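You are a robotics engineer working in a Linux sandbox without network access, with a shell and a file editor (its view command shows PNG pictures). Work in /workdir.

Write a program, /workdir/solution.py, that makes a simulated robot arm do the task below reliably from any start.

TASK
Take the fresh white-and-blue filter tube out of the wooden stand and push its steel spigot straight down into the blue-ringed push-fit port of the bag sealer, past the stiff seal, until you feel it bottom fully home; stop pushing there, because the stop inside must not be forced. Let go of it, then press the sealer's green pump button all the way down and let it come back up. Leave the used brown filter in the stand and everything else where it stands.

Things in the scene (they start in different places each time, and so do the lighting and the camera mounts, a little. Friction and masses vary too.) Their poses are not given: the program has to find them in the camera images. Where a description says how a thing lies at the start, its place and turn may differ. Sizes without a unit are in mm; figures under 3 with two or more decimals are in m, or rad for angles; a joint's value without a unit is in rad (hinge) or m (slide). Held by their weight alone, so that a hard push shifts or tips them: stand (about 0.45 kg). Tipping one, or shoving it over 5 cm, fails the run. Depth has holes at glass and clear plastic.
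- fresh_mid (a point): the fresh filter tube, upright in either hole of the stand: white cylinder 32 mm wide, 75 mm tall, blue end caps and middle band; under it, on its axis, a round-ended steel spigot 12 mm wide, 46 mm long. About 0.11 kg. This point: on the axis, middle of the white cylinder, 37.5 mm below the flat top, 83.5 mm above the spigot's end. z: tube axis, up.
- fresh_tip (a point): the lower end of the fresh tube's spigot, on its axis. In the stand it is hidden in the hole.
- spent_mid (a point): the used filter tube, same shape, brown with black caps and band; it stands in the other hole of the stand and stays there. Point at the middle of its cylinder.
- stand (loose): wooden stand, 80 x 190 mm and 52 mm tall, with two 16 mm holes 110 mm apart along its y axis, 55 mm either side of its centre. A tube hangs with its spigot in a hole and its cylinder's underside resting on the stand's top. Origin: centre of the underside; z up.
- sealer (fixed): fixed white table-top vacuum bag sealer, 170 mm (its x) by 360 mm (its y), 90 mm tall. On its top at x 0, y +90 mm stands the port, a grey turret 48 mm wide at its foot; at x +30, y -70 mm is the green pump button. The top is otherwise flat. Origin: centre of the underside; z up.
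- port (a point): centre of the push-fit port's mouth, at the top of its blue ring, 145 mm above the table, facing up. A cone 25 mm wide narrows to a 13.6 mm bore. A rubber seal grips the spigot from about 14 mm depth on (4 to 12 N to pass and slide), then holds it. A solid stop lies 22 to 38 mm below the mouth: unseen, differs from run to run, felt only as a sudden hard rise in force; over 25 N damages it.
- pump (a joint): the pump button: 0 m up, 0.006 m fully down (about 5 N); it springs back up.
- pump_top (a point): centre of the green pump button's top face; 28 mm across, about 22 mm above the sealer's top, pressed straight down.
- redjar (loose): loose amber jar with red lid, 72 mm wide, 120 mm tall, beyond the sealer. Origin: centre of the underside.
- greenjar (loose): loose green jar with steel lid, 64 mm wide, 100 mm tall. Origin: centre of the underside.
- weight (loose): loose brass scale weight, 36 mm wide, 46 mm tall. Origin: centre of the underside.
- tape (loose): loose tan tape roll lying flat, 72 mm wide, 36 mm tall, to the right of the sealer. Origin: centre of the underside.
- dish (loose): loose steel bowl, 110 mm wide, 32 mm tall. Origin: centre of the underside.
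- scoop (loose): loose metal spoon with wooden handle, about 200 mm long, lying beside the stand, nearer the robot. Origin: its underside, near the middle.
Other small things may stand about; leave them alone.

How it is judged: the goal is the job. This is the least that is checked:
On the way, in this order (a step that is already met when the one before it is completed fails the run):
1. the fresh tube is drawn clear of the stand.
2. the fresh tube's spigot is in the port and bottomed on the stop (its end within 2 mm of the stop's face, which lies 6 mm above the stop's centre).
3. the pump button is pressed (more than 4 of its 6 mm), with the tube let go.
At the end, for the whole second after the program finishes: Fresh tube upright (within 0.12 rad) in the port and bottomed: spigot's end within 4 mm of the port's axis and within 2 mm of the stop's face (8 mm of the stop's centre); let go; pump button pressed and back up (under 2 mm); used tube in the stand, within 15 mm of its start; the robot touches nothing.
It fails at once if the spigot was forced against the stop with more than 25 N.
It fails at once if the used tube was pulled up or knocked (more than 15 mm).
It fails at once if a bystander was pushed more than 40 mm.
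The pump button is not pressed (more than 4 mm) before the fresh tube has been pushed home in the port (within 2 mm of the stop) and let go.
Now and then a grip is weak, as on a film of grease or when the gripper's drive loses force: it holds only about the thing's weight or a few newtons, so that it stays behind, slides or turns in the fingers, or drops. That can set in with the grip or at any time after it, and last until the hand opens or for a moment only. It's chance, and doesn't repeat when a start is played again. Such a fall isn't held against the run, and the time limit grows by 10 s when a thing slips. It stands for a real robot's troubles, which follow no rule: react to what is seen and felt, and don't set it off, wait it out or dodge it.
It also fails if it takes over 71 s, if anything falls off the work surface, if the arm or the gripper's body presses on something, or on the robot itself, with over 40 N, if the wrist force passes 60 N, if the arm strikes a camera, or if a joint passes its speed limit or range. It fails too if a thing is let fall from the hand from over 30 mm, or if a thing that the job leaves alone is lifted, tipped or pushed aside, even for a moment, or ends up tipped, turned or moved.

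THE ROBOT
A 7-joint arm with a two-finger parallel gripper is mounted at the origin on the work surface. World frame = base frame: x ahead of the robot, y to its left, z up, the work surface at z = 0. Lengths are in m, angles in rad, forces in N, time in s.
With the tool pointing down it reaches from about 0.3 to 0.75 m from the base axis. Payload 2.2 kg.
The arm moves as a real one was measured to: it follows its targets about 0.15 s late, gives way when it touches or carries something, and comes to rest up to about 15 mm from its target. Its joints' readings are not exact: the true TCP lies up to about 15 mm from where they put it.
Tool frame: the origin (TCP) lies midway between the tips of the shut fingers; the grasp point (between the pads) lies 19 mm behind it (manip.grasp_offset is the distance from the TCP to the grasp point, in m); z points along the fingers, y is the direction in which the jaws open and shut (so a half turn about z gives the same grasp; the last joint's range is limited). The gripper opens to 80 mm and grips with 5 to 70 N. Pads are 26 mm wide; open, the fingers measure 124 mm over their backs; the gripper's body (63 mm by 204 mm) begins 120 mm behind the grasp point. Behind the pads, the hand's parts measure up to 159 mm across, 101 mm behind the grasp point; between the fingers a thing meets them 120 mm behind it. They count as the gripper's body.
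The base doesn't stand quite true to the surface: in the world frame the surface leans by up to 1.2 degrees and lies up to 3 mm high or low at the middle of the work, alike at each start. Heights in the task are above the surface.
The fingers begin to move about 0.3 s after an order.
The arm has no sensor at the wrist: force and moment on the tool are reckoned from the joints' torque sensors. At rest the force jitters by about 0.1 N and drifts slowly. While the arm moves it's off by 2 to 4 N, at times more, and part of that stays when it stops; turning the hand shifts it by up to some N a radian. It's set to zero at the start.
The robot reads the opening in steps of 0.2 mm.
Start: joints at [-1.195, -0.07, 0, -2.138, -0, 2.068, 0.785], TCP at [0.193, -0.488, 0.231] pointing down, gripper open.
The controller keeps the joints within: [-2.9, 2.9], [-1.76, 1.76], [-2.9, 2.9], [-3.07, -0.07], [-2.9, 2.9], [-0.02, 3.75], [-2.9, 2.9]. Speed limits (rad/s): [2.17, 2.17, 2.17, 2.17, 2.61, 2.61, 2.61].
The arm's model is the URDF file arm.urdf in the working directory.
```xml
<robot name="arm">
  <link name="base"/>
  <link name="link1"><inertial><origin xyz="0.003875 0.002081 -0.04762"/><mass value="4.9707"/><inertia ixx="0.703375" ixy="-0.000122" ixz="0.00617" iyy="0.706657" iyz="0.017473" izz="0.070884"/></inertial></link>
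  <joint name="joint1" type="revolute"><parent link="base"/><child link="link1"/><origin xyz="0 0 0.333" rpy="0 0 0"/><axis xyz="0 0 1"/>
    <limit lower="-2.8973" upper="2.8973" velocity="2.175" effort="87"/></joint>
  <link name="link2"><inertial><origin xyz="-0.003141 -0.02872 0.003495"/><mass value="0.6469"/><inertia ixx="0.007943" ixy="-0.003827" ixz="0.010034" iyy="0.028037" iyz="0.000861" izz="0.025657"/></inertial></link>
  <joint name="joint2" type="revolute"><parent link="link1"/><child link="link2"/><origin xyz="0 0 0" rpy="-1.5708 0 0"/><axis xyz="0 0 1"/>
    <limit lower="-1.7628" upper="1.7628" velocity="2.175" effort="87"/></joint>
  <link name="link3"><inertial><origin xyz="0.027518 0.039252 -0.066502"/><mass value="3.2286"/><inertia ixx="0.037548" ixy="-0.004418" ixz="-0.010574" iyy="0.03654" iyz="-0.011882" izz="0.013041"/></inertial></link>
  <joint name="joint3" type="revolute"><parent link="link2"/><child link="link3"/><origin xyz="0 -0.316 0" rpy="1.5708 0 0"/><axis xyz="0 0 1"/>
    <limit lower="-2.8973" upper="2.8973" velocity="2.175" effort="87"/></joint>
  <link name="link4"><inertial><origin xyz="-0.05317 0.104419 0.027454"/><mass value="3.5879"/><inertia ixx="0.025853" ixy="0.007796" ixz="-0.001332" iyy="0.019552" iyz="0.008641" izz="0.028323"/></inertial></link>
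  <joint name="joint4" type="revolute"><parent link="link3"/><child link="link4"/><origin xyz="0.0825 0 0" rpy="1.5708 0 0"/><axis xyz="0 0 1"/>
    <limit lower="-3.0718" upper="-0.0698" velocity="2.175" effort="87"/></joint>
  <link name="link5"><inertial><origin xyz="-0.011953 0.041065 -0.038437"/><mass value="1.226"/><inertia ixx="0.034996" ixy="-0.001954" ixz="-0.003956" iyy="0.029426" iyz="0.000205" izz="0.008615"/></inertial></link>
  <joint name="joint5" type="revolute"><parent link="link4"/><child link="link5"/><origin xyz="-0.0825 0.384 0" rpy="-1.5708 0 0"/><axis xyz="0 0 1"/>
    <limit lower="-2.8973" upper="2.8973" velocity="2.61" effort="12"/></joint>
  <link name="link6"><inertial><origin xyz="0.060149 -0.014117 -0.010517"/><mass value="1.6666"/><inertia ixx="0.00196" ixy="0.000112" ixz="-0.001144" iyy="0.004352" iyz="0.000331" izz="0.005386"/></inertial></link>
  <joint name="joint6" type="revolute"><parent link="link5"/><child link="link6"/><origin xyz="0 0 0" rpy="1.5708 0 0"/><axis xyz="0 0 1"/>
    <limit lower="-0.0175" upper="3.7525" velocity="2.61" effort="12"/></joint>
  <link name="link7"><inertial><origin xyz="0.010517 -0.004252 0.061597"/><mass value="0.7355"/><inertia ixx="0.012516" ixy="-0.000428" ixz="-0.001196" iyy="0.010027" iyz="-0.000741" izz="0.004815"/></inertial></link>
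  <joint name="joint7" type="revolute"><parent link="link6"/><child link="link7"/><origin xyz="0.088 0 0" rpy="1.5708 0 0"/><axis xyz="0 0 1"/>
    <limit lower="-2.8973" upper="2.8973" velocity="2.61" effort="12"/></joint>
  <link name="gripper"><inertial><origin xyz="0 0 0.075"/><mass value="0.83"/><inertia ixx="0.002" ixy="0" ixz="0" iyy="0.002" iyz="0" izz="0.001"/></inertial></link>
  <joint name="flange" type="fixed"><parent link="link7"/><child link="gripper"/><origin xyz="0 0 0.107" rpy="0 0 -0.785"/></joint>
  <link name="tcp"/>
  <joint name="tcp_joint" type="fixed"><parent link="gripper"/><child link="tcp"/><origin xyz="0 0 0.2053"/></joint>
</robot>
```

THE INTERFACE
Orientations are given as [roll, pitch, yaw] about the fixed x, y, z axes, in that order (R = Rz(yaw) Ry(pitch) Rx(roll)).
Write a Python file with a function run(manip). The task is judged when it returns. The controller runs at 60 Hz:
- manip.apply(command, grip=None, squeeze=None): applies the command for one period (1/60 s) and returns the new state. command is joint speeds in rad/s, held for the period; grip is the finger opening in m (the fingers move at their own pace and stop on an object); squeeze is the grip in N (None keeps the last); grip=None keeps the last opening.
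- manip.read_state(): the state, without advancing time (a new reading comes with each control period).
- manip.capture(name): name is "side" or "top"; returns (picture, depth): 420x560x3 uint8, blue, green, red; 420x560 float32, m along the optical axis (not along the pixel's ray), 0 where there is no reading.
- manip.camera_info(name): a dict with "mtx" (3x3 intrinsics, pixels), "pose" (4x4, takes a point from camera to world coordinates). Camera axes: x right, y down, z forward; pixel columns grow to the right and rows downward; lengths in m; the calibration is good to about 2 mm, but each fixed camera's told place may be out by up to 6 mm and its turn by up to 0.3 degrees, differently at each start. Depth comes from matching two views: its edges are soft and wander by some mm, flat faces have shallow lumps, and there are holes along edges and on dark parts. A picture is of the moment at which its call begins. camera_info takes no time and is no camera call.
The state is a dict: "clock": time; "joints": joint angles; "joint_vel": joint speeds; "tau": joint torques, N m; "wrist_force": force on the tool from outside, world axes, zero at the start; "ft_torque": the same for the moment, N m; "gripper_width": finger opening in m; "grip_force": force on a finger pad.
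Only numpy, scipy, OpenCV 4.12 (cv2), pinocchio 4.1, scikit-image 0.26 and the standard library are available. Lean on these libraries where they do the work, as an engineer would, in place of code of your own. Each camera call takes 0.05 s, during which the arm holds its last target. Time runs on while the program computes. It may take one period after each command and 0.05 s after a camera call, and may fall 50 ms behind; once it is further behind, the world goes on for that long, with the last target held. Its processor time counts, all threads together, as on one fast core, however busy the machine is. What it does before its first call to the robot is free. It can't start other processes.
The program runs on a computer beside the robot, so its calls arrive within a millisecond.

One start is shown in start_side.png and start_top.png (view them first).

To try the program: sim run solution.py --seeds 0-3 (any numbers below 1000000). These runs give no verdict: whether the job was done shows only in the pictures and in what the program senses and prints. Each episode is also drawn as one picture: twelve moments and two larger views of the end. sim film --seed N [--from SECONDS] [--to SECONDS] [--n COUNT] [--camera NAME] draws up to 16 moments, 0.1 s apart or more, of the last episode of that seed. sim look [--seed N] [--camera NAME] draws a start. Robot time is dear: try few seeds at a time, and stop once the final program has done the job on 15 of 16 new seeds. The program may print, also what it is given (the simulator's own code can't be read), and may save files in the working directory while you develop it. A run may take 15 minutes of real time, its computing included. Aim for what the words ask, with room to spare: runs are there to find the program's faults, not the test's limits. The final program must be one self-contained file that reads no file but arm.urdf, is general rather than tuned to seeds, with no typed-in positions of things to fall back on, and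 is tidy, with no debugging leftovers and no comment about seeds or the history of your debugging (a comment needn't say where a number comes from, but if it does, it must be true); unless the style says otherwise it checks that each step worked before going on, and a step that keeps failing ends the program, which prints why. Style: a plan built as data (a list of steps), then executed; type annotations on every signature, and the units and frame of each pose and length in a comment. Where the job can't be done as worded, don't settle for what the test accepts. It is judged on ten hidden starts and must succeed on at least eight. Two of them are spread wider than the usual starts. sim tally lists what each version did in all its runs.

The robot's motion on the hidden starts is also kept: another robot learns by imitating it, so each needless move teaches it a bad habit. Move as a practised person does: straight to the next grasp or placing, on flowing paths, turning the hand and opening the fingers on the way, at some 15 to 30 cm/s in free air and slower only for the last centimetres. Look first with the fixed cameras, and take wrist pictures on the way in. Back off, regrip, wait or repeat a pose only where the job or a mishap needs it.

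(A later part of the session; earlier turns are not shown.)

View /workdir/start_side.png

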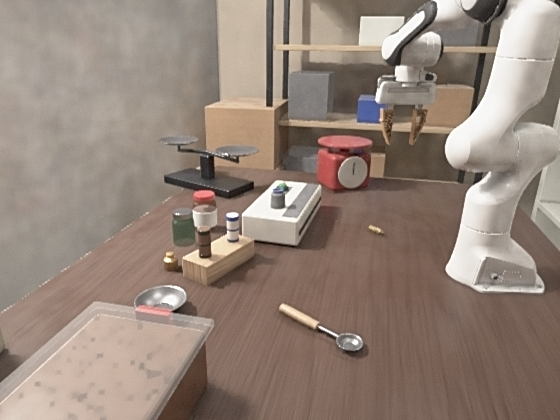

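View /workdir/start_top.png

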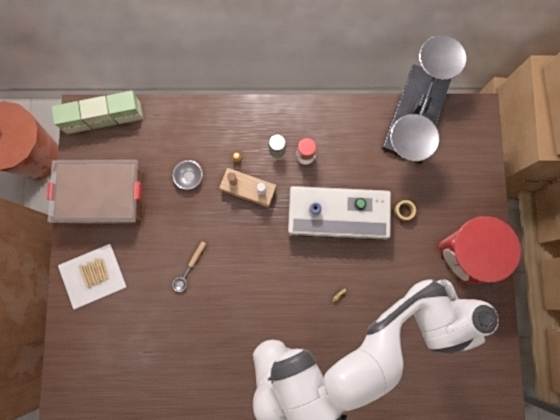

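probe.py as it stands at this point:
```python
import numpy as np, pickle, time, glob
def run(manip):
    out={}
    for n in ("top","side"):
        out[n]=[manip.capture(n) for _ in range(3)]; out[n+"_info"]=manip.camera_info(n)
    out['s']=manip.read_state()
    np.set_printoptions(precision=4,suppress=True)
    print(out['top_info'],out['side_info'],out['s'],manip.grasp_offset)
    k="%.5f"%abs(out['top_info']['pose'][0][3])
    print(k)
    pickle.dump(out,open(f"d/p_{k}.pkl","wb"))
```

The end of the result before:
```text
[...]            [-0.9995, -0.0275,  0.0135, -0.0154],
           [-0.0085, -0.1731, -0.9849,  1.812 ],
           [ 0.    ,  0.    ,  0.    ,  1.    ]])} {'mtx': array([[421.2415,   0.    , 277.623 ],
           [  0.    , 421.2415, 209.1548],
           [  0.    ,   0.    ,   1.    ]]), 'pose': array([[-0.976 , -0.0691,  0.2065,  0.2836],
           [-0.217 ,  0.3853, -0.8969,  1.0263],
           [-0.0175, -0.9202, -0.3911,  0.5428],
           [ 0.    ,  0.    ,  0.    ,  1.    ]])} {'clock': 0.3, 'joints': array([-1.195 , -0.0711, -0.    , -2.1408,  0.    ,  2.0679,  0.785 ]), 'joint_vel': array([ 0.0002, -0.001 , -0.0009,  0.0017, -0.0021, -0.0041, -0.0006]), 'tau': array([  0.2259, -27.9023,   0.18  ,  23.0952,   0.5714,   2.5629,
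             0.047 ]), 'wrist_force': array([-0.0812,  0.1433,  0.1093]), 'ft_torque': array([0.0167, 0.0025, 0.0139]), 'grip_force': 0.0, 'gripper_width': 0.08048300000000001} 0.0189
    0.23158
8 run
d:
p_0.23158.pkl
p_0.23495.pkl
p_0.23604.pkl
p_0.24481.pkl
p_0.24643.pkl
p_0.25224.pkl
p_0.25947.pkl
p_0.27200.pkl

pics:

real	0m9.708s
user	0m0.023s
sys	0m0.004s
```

```bash
cd /workdir; i=0; for k in 25224 23495 24643 25947 23604 24481 27200 23158; do mv d/p_0.$k.pkl d/s$i.pkl; i=$((i+1)); done
cat > v.py <<'E'
import pickle,cv2,numpy as np
def cloud(d,info):
    K,T=info['mtx'],info['pose'];v,u=np.indices(d.shape)
    P=np.stack([(u-K[0,2])/K[0,0]*d,(v-K[1,2])/K[1,1]*d,d],-1)
    return P@T[:3,:3].T+T[:3,3]
if __name__=="__main__":
  D=[pickle.load(open(f'd/s{i}.pkl','rb')) for i in range(8)]
  t=[cv2.resize(o['top'][0][0][110:290,170:440],None,fx=2,fy=2) for o in D]
  s=[cv2.resize(o['side'][0][0][140:320,110:380],None,fx=2,fy=2) for o in D]
  cv2.imwrite('a.png',np.vstack([np.hstack(t[:4]),np.hstack(s[:4]),np.hstack(t[4:]),np.hstack(s[4:])]))
  o=D[0];rows=[]
  for n,(y0,y1,x0,x1) in (('top',(150,250,210,390)),('side',(170,290,160,340))):
    im,d=o[n][0];z=cloud(d,o[n+'_info'])[...,2]
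    c=cv2.applyColorMap(np.clip((z+.01)/.17*255,0,255).astype('u1'),cv2.COLORMAP_TURBO);c[d==0]=0
    rows.append(cv2.resize(np.hstack([im[y0:y1,x0:x1],c[y0:y1,x0:x1]]),None,fx=5,fy=5,interpolation=0))
    d2=o[n][1][1];m=(d>0)&(d2>0);print(n,np.median(abs(d-d2)[m]),np.std(im.astype(float)-o[n][1][0]))
  cv2.imwrite('b.png',np.vstack(rows))
E
python3 v.py
```

View /workdir/a.png

View /workdir/b.png

```text
top 0.006031215 2.2002068070653373
side 0.003970146 2.5754959583178016
```

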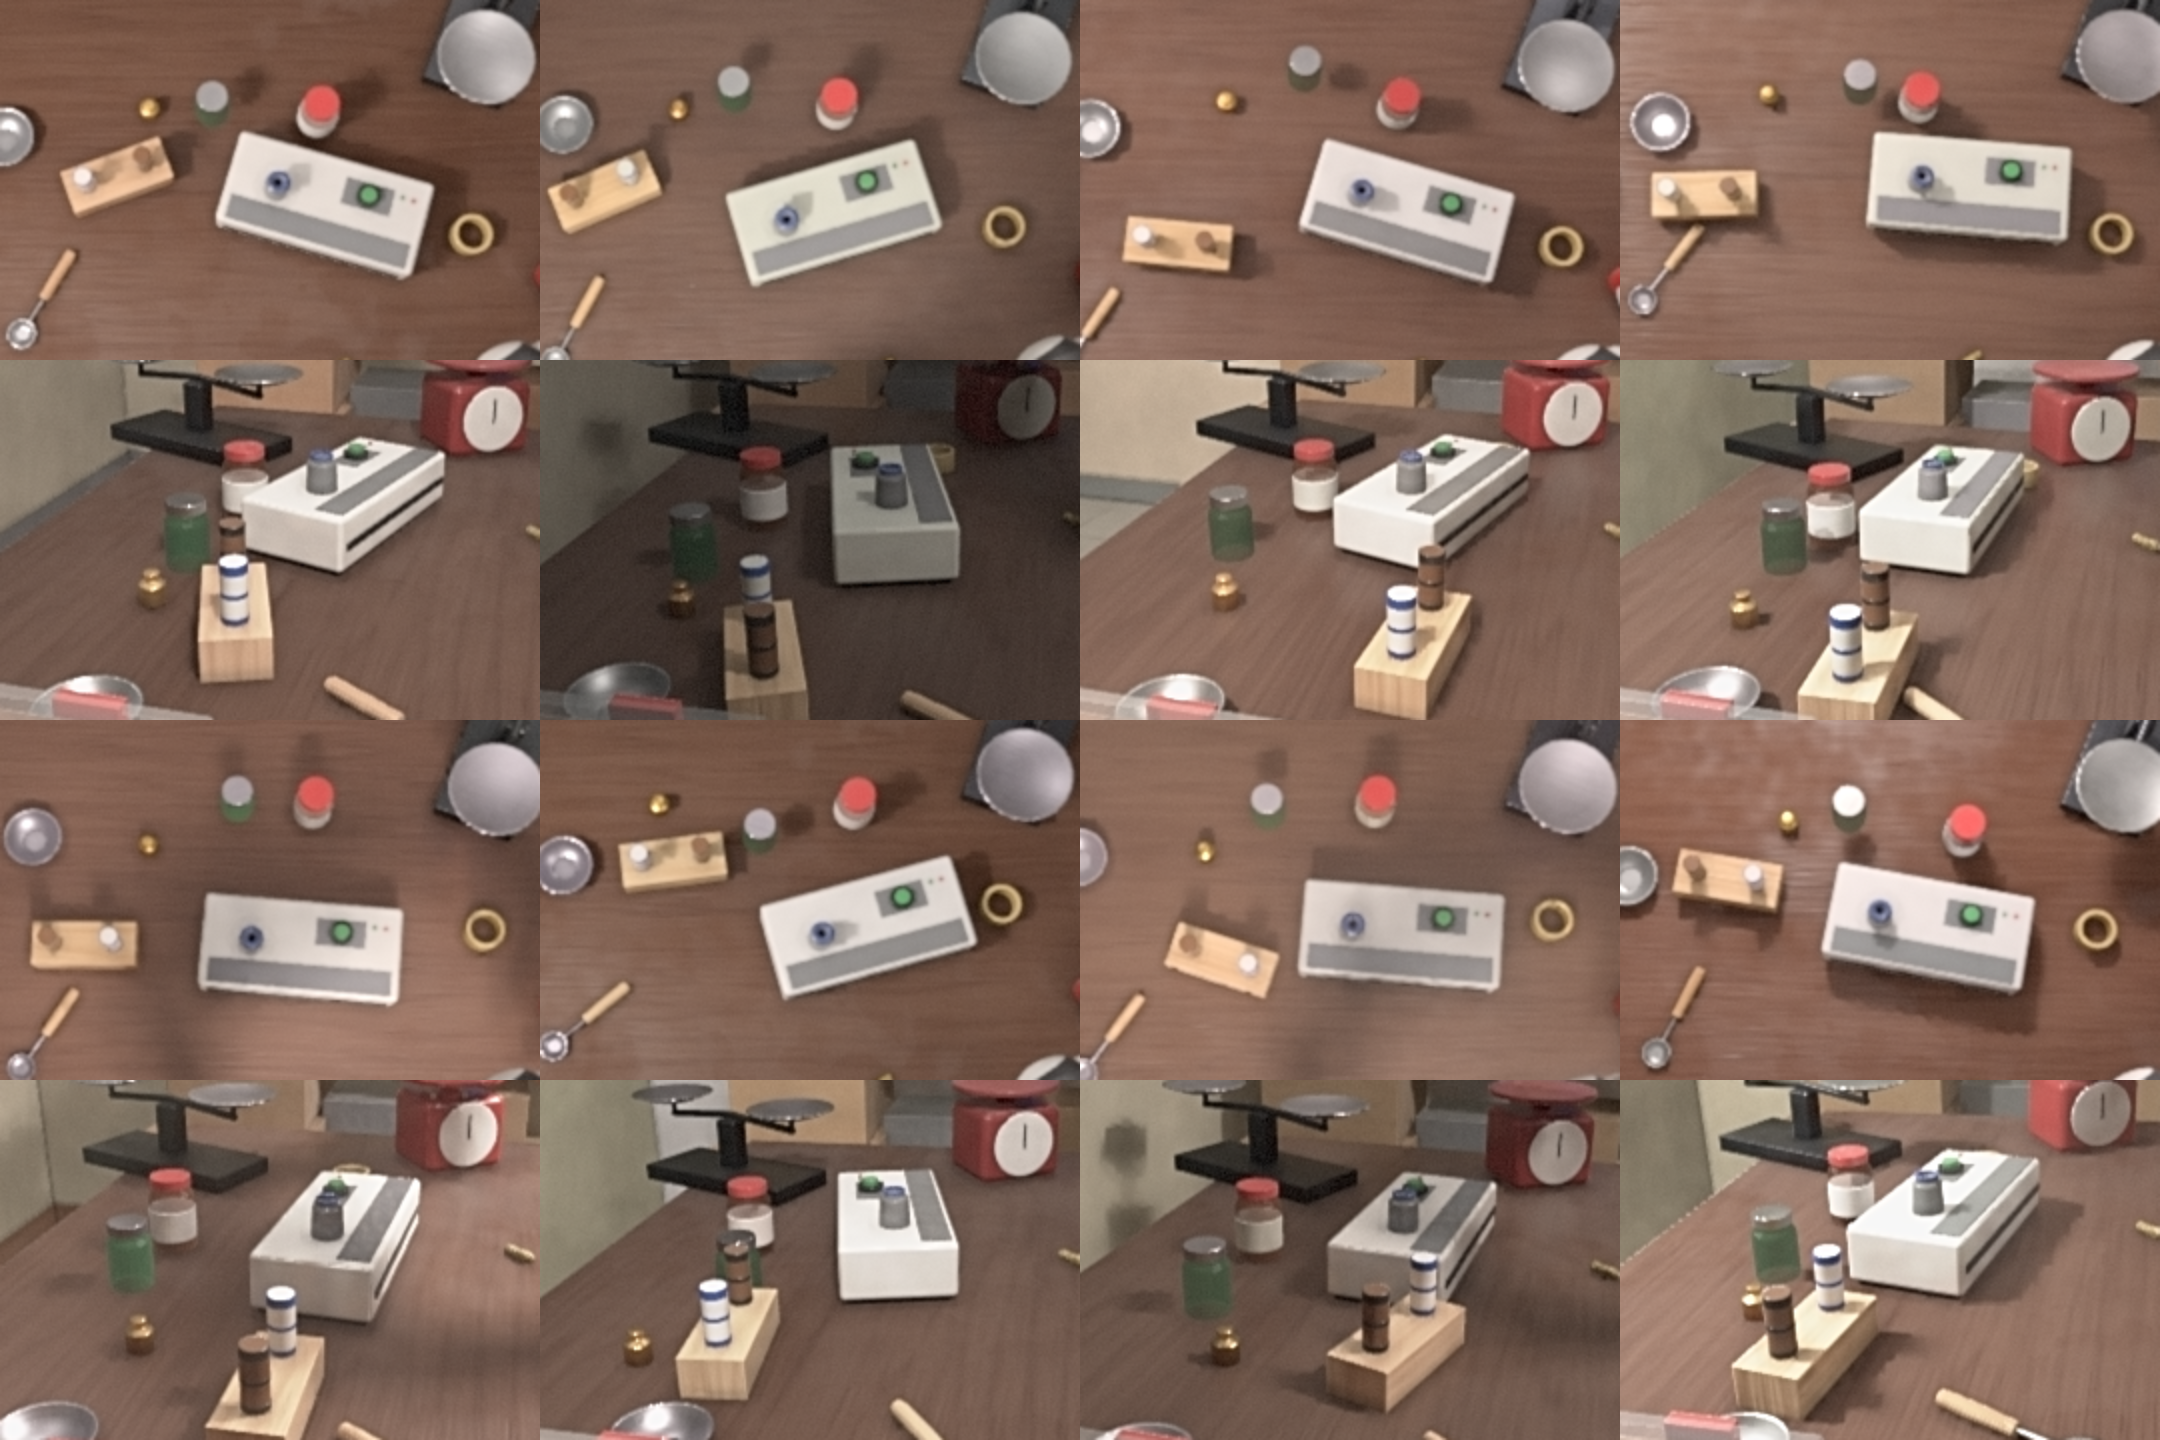

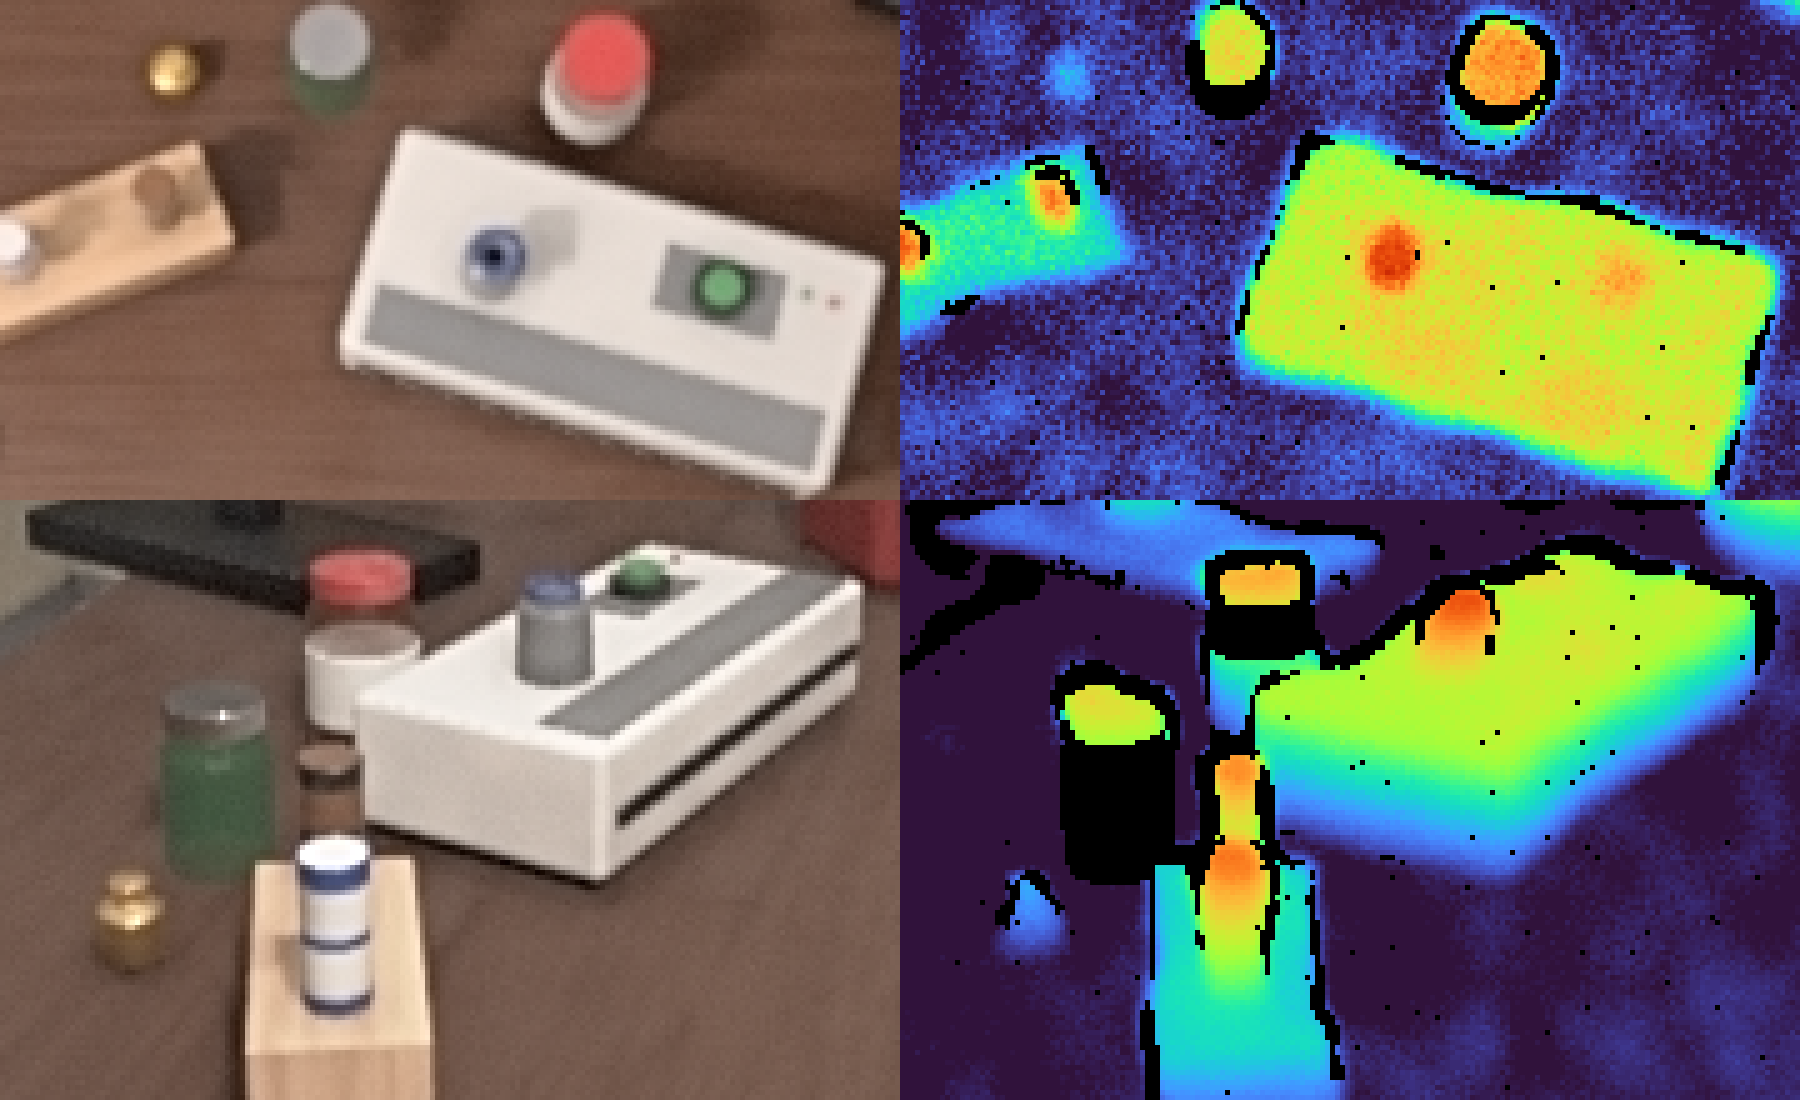

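```bash
cd /workdir; cat > probe.py <<'E'
import numpy as np, pickle, pinocchio as pin
from scipy.spatial.transform import Rotation as Rot
M=pin.buildModelFromUrdf('arm.urdf');D=M.createData();F=M.getFrameId('tcp')
def fk(q):
    pin.framesForwardKinematics(M,D,q);return D.oMf[F].translation.copy(),D.oMf[F].rotation.copy()
def ik(q,p,R):
    for _ in range(3):
        a,B=fk(q);J=pin.computeFrameJacobian(M,D,q,F,pin.LOCAL_WORLD_ALIGNED)
        q=q+np.linalg.pinv(J)@np.r_[p-a,pin.log3(R@B.T)]
    return q
def run(manip):
    out={'log':[],'shots':[]}
    for n in ("top","side"): out[n+"_info"]=manip.camera_info(n)
    def shot(): out['shots'].append((manip.read_state(),manip.capture('side'),manip.capture('top')))
    shot()
    q=np.array(manip.read_state()['joints']);p,R=fk(q)
    def go(g,T,hold):
        nonlocal q,p
        g=np.array(g);n=int(T*60)
        for i in range(1,n+1+int(hold*60)):
            s=min(1,i/n);s=s**3*(10-15*s+6*s*s);x=p+(g-p)*s
            q2=ik(q,x,R);st=manip.apply((q2-q)*60);q=q2
            out['log'].append((st,q.copy(),x,fk(np.array(st['joints']))[0]))
        p=g
    go([.45,-.1,.27],2,.8);shot()
    go([.57,.22,.18],2,1.);shot()
    go([.57,.22,.19],1,.7)
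    go([.57,.22,.17],2,.7)
    go([.58,.22,.17],1,.7)
    go([.58,.21,.17],1,.7);shot()
    go([.56,-.05,.25],1.5,1.);shot()
    k="%.5f"%abs(out['top_info']['pose'][0][3])
    pickle.dump(out,open(f"d/m_{k}.pkl","wb"))
E
sim run probe.py --seeds 0-2; python3 -c "import matplotlib"; ls d pics
cat > v2.py <<'E'
from v import *
import glob
np.set_printoptions(precision=1,suppress=True,linewidth=200)
rows=[]
for f in sorted(glob.glob('d/m_*')):
    o=pickle.load(open(f,'rb'))
    s,(im,d),(t,td)=o['shots'][2]
    c=cv2.applyColorMap(np.clip((d-.75)/.3*255,0,255).astype('u1'),cv2.COLORMAP_TURBO);c[d==0]=0
    sl=np.s_[90:260,130:290]
    rows.append(cv2.resize(np.hstack([im[sl],c[sl],t[100:270,130:290]]),None,fx=4,fy=4,interpolation=2))
cv2.imwrite('a.png',np.vstack(rows))
for st,q,x,m in o['log'][::12]: print("%.2f"%st['clock'],x*1e3,(m-x)*1e3,(st['joints']-q)*1e3,st['wrist_force'])
E
python3 v2.py
```

View /workdir/a.png

```text
seed 0: ran (17.9 s)
  peaks (forces smoothed over 0.04 s; joint_speed as a share of its limit): {'wrist_N': 1.39, 'joint_speed': 0.4}
seed 1: ran (17.9 s)
  peaks (forces smoothed over 0.04 s; joint_speed as a share of its limit): {'wrist_N': 1.38, 'joint_speed': 0.4}
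seed 2: ran (17.9 s)
  peaks (forces smoothed over 0.04 s; joint_speed as a share of its limit): {'wrist_N': 1.39, 'joint_speed': 0.4}
seed 0 drawn, picture: /workdir/pics/film_11_0.png
seed 1 drawn, picture: /workdir/pics/film_11_1.png
seed 2 drawn, picture: /workdir/pics/film_11_2.png
3 run
d:
m_0.23495.pkl
m_0.24643.pkl
m_0.25224.pkl
s0.pkl
s1.pkl
s2.pkl
s3.pkl
s4.pkl
s5.pkl
s6.pkl
s7.pkl

pics:
film_11_0.png
film_11_1.png
film_11_2.png
0.12 [ 192.3 -487.4  230.3] [-0. -0. -0.] [-0.  0. -0.  0. -0. -0.  0.] [ 0.1 -0.1  0. ]
0.32 [ 195.1 -483.2  230.7] [-2.7 -4.1 -0.4] [-3.6  8.8 -4.1  9.  -0.4 -0.2 -7.6] [-0.3 -0.4  0.1]
0.52 [ 208.9 -462.4  232.9] [-11.6 -21.5  -3.9] [-19.1  50.7 -17.1  48.   -3.7  -0.2 -42.8] [-2.3 -1.1 -1.4]
0.72 [ 237.2 -419.9  237.2] [-18.5 -42.5  -8.5] [-33.2 101.5 -34.4  89.1 -17.1   4.9 -76.2] [-1.1 -0.  -3.1]
0.92 [ 277.8 -358.8  243.5] [-23.  -55.   -8.2] [ -44.1  116.4  -52.7   95.8  -37.9    9.  -100.5] [-1.1 -1.8 -1.1]
1.12 [ 325.2 -287.6  250.8] [-24.8 -57.3  -7. ] [ -50.1   94.   -66.2   64.9  -51.5   15.2 -117.1] [-2.  -0.4 -1.4]
1.32 [ 371.9 -217.4  258. ] [-23.9 -51.6  -6.2] [ -43.4   47.8  -69.    16.2  -50.5   21.5 -119.4] [-1.3  1.3 -2. ]
1.52 [ 410.8 -159.   264. ] [-20.5 -40.2  -6.3] [ -25.1    1.7  -60.   -27.5  -35.    29.6 -105.1] [-1.5  0.4  0.5]
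1.72 [ 436.7 -120.   267.9] [-15.  -26.3  -5.2] [ -8.5 -27.6 -40.2 -48.1 -18.5  35.2 -76.6] [ 0.1  1.2 -2.3]
1.92 [ 448.3 -102.6  269.7] [ -8.  -13.2  -1. ] [ -2.  -38.2 -14.3 -42.3 -10.6  32.3 -41.9] [ 0.   1.1 -1.3]
2.12 [ 450. -100.  270.] [-1.6 -6.  -1. ] [ -1.3 -23.3   2.  -26.5 -10.4  30.  -17.2] [-2.1  0.5 -2.5]
2.32 [ 450. -100.  270.] [-0.1 -5.3 -2. ] [ -1.4 -13.6   2.3 -20.2 -10.4  28.  -13.2] [-2.8  1.  -1.2]
2.52 [ 450. -100.  270.] [-0.1 -5.2 -1.8] [ -1.3 -12.9   2.3 -19.1 -10.4  26.7 -12.7] [-2.2  0.5 -2.1]
2.72 [ 450. -100.  270.] [-0.1 -5.2 -1.8] [ -1.3 -12.9   2.3 -19.  -10.4  26.5 -12.6] [-1.9  0.6 -2.2]
3.02 [ 450. -100.  270.] [-0.1 -5.2 -1.8] [ -1.3 -12.9   2.3 -19.  -10.4  26.4 -12.6] [-1.8  0.5 -2. ]
3.22 [451.3 -96.6 269. ] [-1.4 -8.6 -0.8] [ -3.9 -14.3  -3.1 -18.7 -11.6  24.  -19.5] [-1.5  0.4 -1.9]
3.42 [457.7 -79.4 264.2] [ -6.9 -21.    2.8] [-14.  -21.9 -22.4 -18.4 -14.4  11.7 -46.4] [-2.1 -1.2 -1.4]
3.62 [470.9 -44.2 254.3] [-14.8 -31.3   6.9] [-19.2 -38.6 -44.9 -22.  -10.3 -14.3 -78.8] [-1.3 -3.1 -2. ]
3.82 [489.8   6.2 240.1] [-23.4 -39.3  11.1] [ -16.7  -71.8  -68.1  -35.9    9.8  -44.  -114.3] [ 0.5 -2.   0.1]
4.02 [511.9  65.  223.6] [-26.9 -40.7  13. ] [ -11.6 -125.   -82.7  -66.9   78.3  -44.9 -159.5] [-1.5  2.  -0.5]
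4.22 [533.6 123.  207.3] [-29.6 -40.1  13.7] [ -33.1 -190.5  -62.5 -101.2  160.6  -25.5 -201. ] [ 0.5 -0.2 -0.3]
4.42 [551.7 171.3 193.7] [-28.3 -36.2  14.3] [ -86.9 -204.5    3.5 -119.3  170.1    7.3 -181.4] [-1.   1.4 -0.9]
4.62 [563.8 203.4 184.7] [-20.6 -24.6  12.1] [ -93.  -143.    35.2 -102.6  111.3   25.3 -113.5] [-2.8  0.4 -0.3]
4.82 [569.2 217.9 180.6] [-10.9  -8.2   4.2] [-60.9 -65.7  32.4 -66.1  56.4  35.  -55.7] [-0.3 -0.  -0.8]
5.02 [570. 220. 180.] [-3.6  2.2 -1.2] [-28.  -19.1  17.7 -33.7  27.7  35.5 -26.3] [-2.   0.5 -1.3]
5.22 [570. 220. 180.] [-1.9  2.7 -0.7] [-22.3 -12.7  14.1 -24.2  23.8  29.3 -22.2] [-2.4 -1.1  1. ]
5.42 [570. 220. 180.] [-1.9  2.5 -0.4] [-22.3 -12.7  14.2 -23.2  23.8  27.5 -22. ] [-1.9 -0.5  0. ]
5.62 [570. 220. 180.] [-2.   2.5 -0.4] [-22.2 -12.7  14.2 -23.2  23.8  27.4 -21.8] [-1.8 -0.7 -0.1]
5.82 [570. 220. 180.] [-2.   2.5 -0.4] [-22.2 -12.7  14.2 -23.2  23.8  27.4 -21.8] [-1.7 -0.6 -0.1]
6.12 [570. 220. 180.] [-2.   2.5 -0.4] [-22.2 -12.7  14.2 -23.2  23.8  27.4 -21.8] [-1.7 -0.7 -0.2]
6.32 [570.  220.  180.7] [-2.   2.5 -1.1] [-21.7 -11.7  13.6 -24.   22.8  28.8 -21.2] [-1.7 -0.7 -0.2]
6.52 [570.  220.  183.5] [-1.6  2.5 -3.1] [-19.9  -8.2  11.5 -25.4  19.2  32.7 -18.9] [-1.7 -0.3 -0.2]
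6.72 [570.  220.  187.1] [-0.5  2.4 -4.4] [-16.8  -3.6   8.8 -23.2  14.5  34.  -15.8] [-1.2  1.8 -1.5]
6.92 [570.  220.  189.5] [ 0.6  2.2 -4.1] [-14.3  -0.6   7.  -18.6  11.4  31.4 -13.8] [-2.   1.9 -0.8]
7.12 [570. 220. 190.] [ 1.1  2.1 -3.1] [-13.3  -0.    6.7 -14.8  10.8  27.5 -13.5] [-2.3  1.4 -1.5]
7.32 [570. 220. 190.] [ 1.   2.1 -2.9] [-13.1  -0.    6.7 -14.4  10.8  26.6 -13.5] [-1.6  1.2 -1.7]
7.52 [570. 220. 190.] [ 1.   2.1 -3. ] [-13.1  -0.    6.7 -14.4  10.8  26.5 -13.5] [-1.5  1.1 -1.7]
7.72 [570. 220. 190.] [ 1.   2.1 -3. ] [-13.1  -0.    6.7 -14.4  10.8  26.5 -13.5] [-1.3  1.2 -1.7]
7.92 [570. 220. 190.] [ 1.   2.1 -2.9] [-13.2  -0.1   6.7 -14.3  10.8  26.4 -13.5] [-1.3  1.3 -1.7]
8.12 [570.  220.  189.4] [ 1.   2.1 -2.3] [-13.5  -0.8   7.1 -13.6  11.5  25.2 -14. ] [-1.3  1.3 -1.7]
8.32 [570.  220.  187.8] [ 0.9  2.1 -0.7] [-14.3  -2.8   8.3 -11.5  13.6  21.6 -15.3] [-1.5  1.1 -1.2]
8.52 [570. 220. 185.] [0.7 2.1 1.9] [-15.7  -6.2  10.3  -8.2  17.2  15.5 -17.6] [-1.2  0.8 -0.9]
8.72 [570.  220.  181.6] [-0.4  1.9  4.2] [-17.7 -10.6  12.9  -6.5  21.7   8.4 -20.5] [-0.6  0.4 -0.6]
8.92 [570.  220.  177.8] [-2.6  1.5  4.8] [-19.7 -12.6  15.   -6.4  26.4   0.9 -23.6] [-0.6  0.5  0.3]
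9.12 [570.  220.  174.4] [-3.8  0.7  4.5] [-19.9 -11.3  15.4  -4.7  27.1  -5.8 -24.4] [-1.5 -0.5  0. ]
9.32 [570.  220.  171.9] [-4.7  0.3  3.9] [-19.   -9.3  15.2  -3.2  26.1 -10.9 -23.7] [-0.5  1.   1.7]
9.52 [570.  220.  170.5] [-5.3 -0.1  3.3] [-18.1  -7.6  14.6  -2.4  24.8 -13.7 -22.8] [ 0.1 -0.1 -1. ]
9.72 [570. 220. 170.] [-5.5 -0.3  2.7] [-17.3  -6.3  14.   -2.2  23.7 -14.6 -22. ] [-0.9 -1.2 -0.3]
9.92 [570. 220. 170.] [-5.6 -0.3  2.5] [-17.1  -6.   13.8  -2.2  23.2 -14.6 -21.7] [-0.6 -1.4  0.6]
10.12 [570. 220. 170.] [-5.6 -0.3  2.5] [-17.1  -6.   13.8  -2.2  23.2 -14.6 -21.6] [-0.7 -1.4  0.6]
10.32 [570. 220. 170.] [-5.6 -0.3  2.5] [-17.   -6.   13.8  -2.2  23.2 -14.6 -21.6] [-0.7 -1.5  0.6]
10.52 [570. 220. 170.] [-5.6 -0.3  2.5] [-17.   -6.   13.8  -2.2  23.2 -14.6 -21.6] [-0.7 -1.4  0.6]
10.72 [570.7 220.  170. ] [-6.3 -0.3  2.5] [-18.4  -8.3  14.9  -5.   24.6 -13.5 -22. ] [-0.7 -1.4  1.1]
10.92 [573.5 220.  170. ] [-8.7 -1.   2.2] [-23.1 -17.   17.7 -16.   28.5  -8.9 -22.9] [-0.9  0.3  0.4]
11.12 [577.1 220.  170. ] [-11.1  -2.4   1.5] [-27.2 -26.4  19.2 -28.7  30.6  -2.9 -23.1] [-2.3 -0.3 -1.6]
11.32 [579.5 220.  170. ] [-9.5 -2.2  1.7] [-25.8 -25.6  17.2 -27.9  28.6   1.2 -22.8] [-2.3 -0.1 -1.6]
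11.52 [580. 220. 170.] [-7.3 -1.5  1.1] [-22.2 -18.3  14.4 -21.4  25.1   2.  -21.9] [-1.8  0.6 -1.3]
11.72 [580. 220. 170.] [-6.7 -1.   0.9] [-21.  -15.5  13.9 -19.1  24.1   2.  -21.5] [-1.2  0.8 -0.6]
11.92 [580. 220. 170.] [-6.7 -0.9  1. ] [-20.8 -15.5  13.9 -18.9  24.1   2.  -21.4] [-0.8  0.7 -0.9]
12.12 [580. 220. 170.] [-6.6 -0.9  1. ] [-20.8 -15.5  13.9 -18.9  24.1   2.  -21.4] [-0.8  0.7 -1. ]
12.32 [580.  219.9 170. ] [-6.6 -0.7  1. ] [-20.5 -15.4  13.9 -18.7  23.9   1.9 -21.1] [-0.9  0.7 -1.1]
12.52 [580.  218.1 170. ] [-6.6  0.8  0.9] [-16.7 -13.1  13.  -16.1  22.3   0.7 -17.7] [-0.1  0.9 -1.2]
12.72 [580.  214.7 170. ] [-6.1  2.6  0.4] [ -9.1  -8.6   9.4 -10.8  19.1  -1.6 -10.9] [-0.4  1.6 -0.9]
12.92 [580.  211.4 170. ] [-5.3  3.2 -0.3] [-1.9 -4.4  4.1 -5.9 16.1 -3.7 -4.3] [-0.9  0.  -0.2]
13.12 [580.  210.1 170. ] [-4.7  2.6 -0.9] [ 1.1 -2.6  0.4 -3.9 14.8 -4.6 -1.6] [-0.2  1.2  0.2]
13.32 [580. 210. 170.] [-4.5  2.  -1. ] [ 0.6 -2.5  0.  -3.8 14.7 -4.7 -1.5] [-0.9  0.1 -0.3]
13.52 [580. 210. 170.] [-4.5  2.  -1. ] [ 0.6 -2.6  0.  -3.8 14.7 -4.7 -1.5] [-1.4  0.5 -0.2]
13.72 [580. 210. 170.] [-4.5  2.  -1. ] [ 0.6 -2.5  0.  -3.8 14.7 -4.7 -1.5] [-1.3  0.3 -0.3]
14.02 [580. 210. 170.] [-4.5  2.1 -1. ] [ 0.6 -2.5  0.  -3.8 14.7 -4.7 -1.5] [-1.2  0.5 -0.2]
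14.22 [579.5 203.8 171.9] [-4.   8.1 -2.9] [15.9  9.5 -3.6  5.   5.3 -5.7 13. ] [-1.8  0.8 -0.3]
14.42 [577.3 174.9 180.8] [  1.8  27.3 -11.2] [ 70.4  63.1 -18.1  41.9 -39.7  -8.3  75.1] [-1.3  2.3 -1. ]
14.62 [573.3 122.4 196.9] [ 14.9  42.  -17.8] [118.  124.2 -29.1  79.6 -99.9  -3.7 138.8] [-1.   2.1 -1.9]
14.82 [568.3  58.4 216.6] [ 19.6  45.4 -17.8] [ 109.6  133.1   -9.5   71.6 -109.7   10.5  163.2] [-0.4  0.8 -2.3]
15.02 [563.9   0.4 234.5] [ 16.1  36.8 -14.5] [ 61.8  94.1  22.8  38.6 -80.   20.4 138.9] [ 0.6  0.7 -1. ]
15.22 [561.  -37.1 246. ] [11.4 18.9 -9.9] [ 27.2  51.3  20.9  15.2 -47.2  22.3  87.8] [-0.9  0.1 -1.5]
15.42 [560.  -49.6 249.9] [ 7.9  2.5 -5.7] [  7.2  29.6   8.2   8.3 -30.5  18.6  43.7] [-1.6  0.6 -0.6]
15.62 [560. -50. 250.] [ 6.8 -1.5 -4.2] [  2.8  24.4   4.3   8.1 -26.3  15.7  28.7] [ 0.5  0.3 -1. ]
15.82 [560. -50. 250.] [ 6.7 -1.4 -4. ] [  2.7  23.9   4.3   8.1 -25.9  15.2  27.5] [ 0.7  1.  -1.8]
16.02 [560. -50. 250.] [ 6.6 -1.4 -4. ] [  2.7  23.8   4.3   8.1 -25.9  15.1  27.3] [ 0.2  1.6 -1.5]
16.22 [560. -50. 250.] [ 6.6 -1.4 -4. ] [  2.7  23.8   4.3   8.1 -25.9  15.1  27.3] [ 0.1  1.7 -1.4]
16.42 [560. -50. 250.] [ 6.6 -1.4 -4. ] [  2.7  23.8   4.3   8.1 -25.9  15.1  27.3] [-0.3  1.5 -1.3]
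Traceback (most recent call last):
  File "<string>", line 1, in <module>
    import matplotlib
ModuleNotFoundError: No module named 'matplotlib'
```

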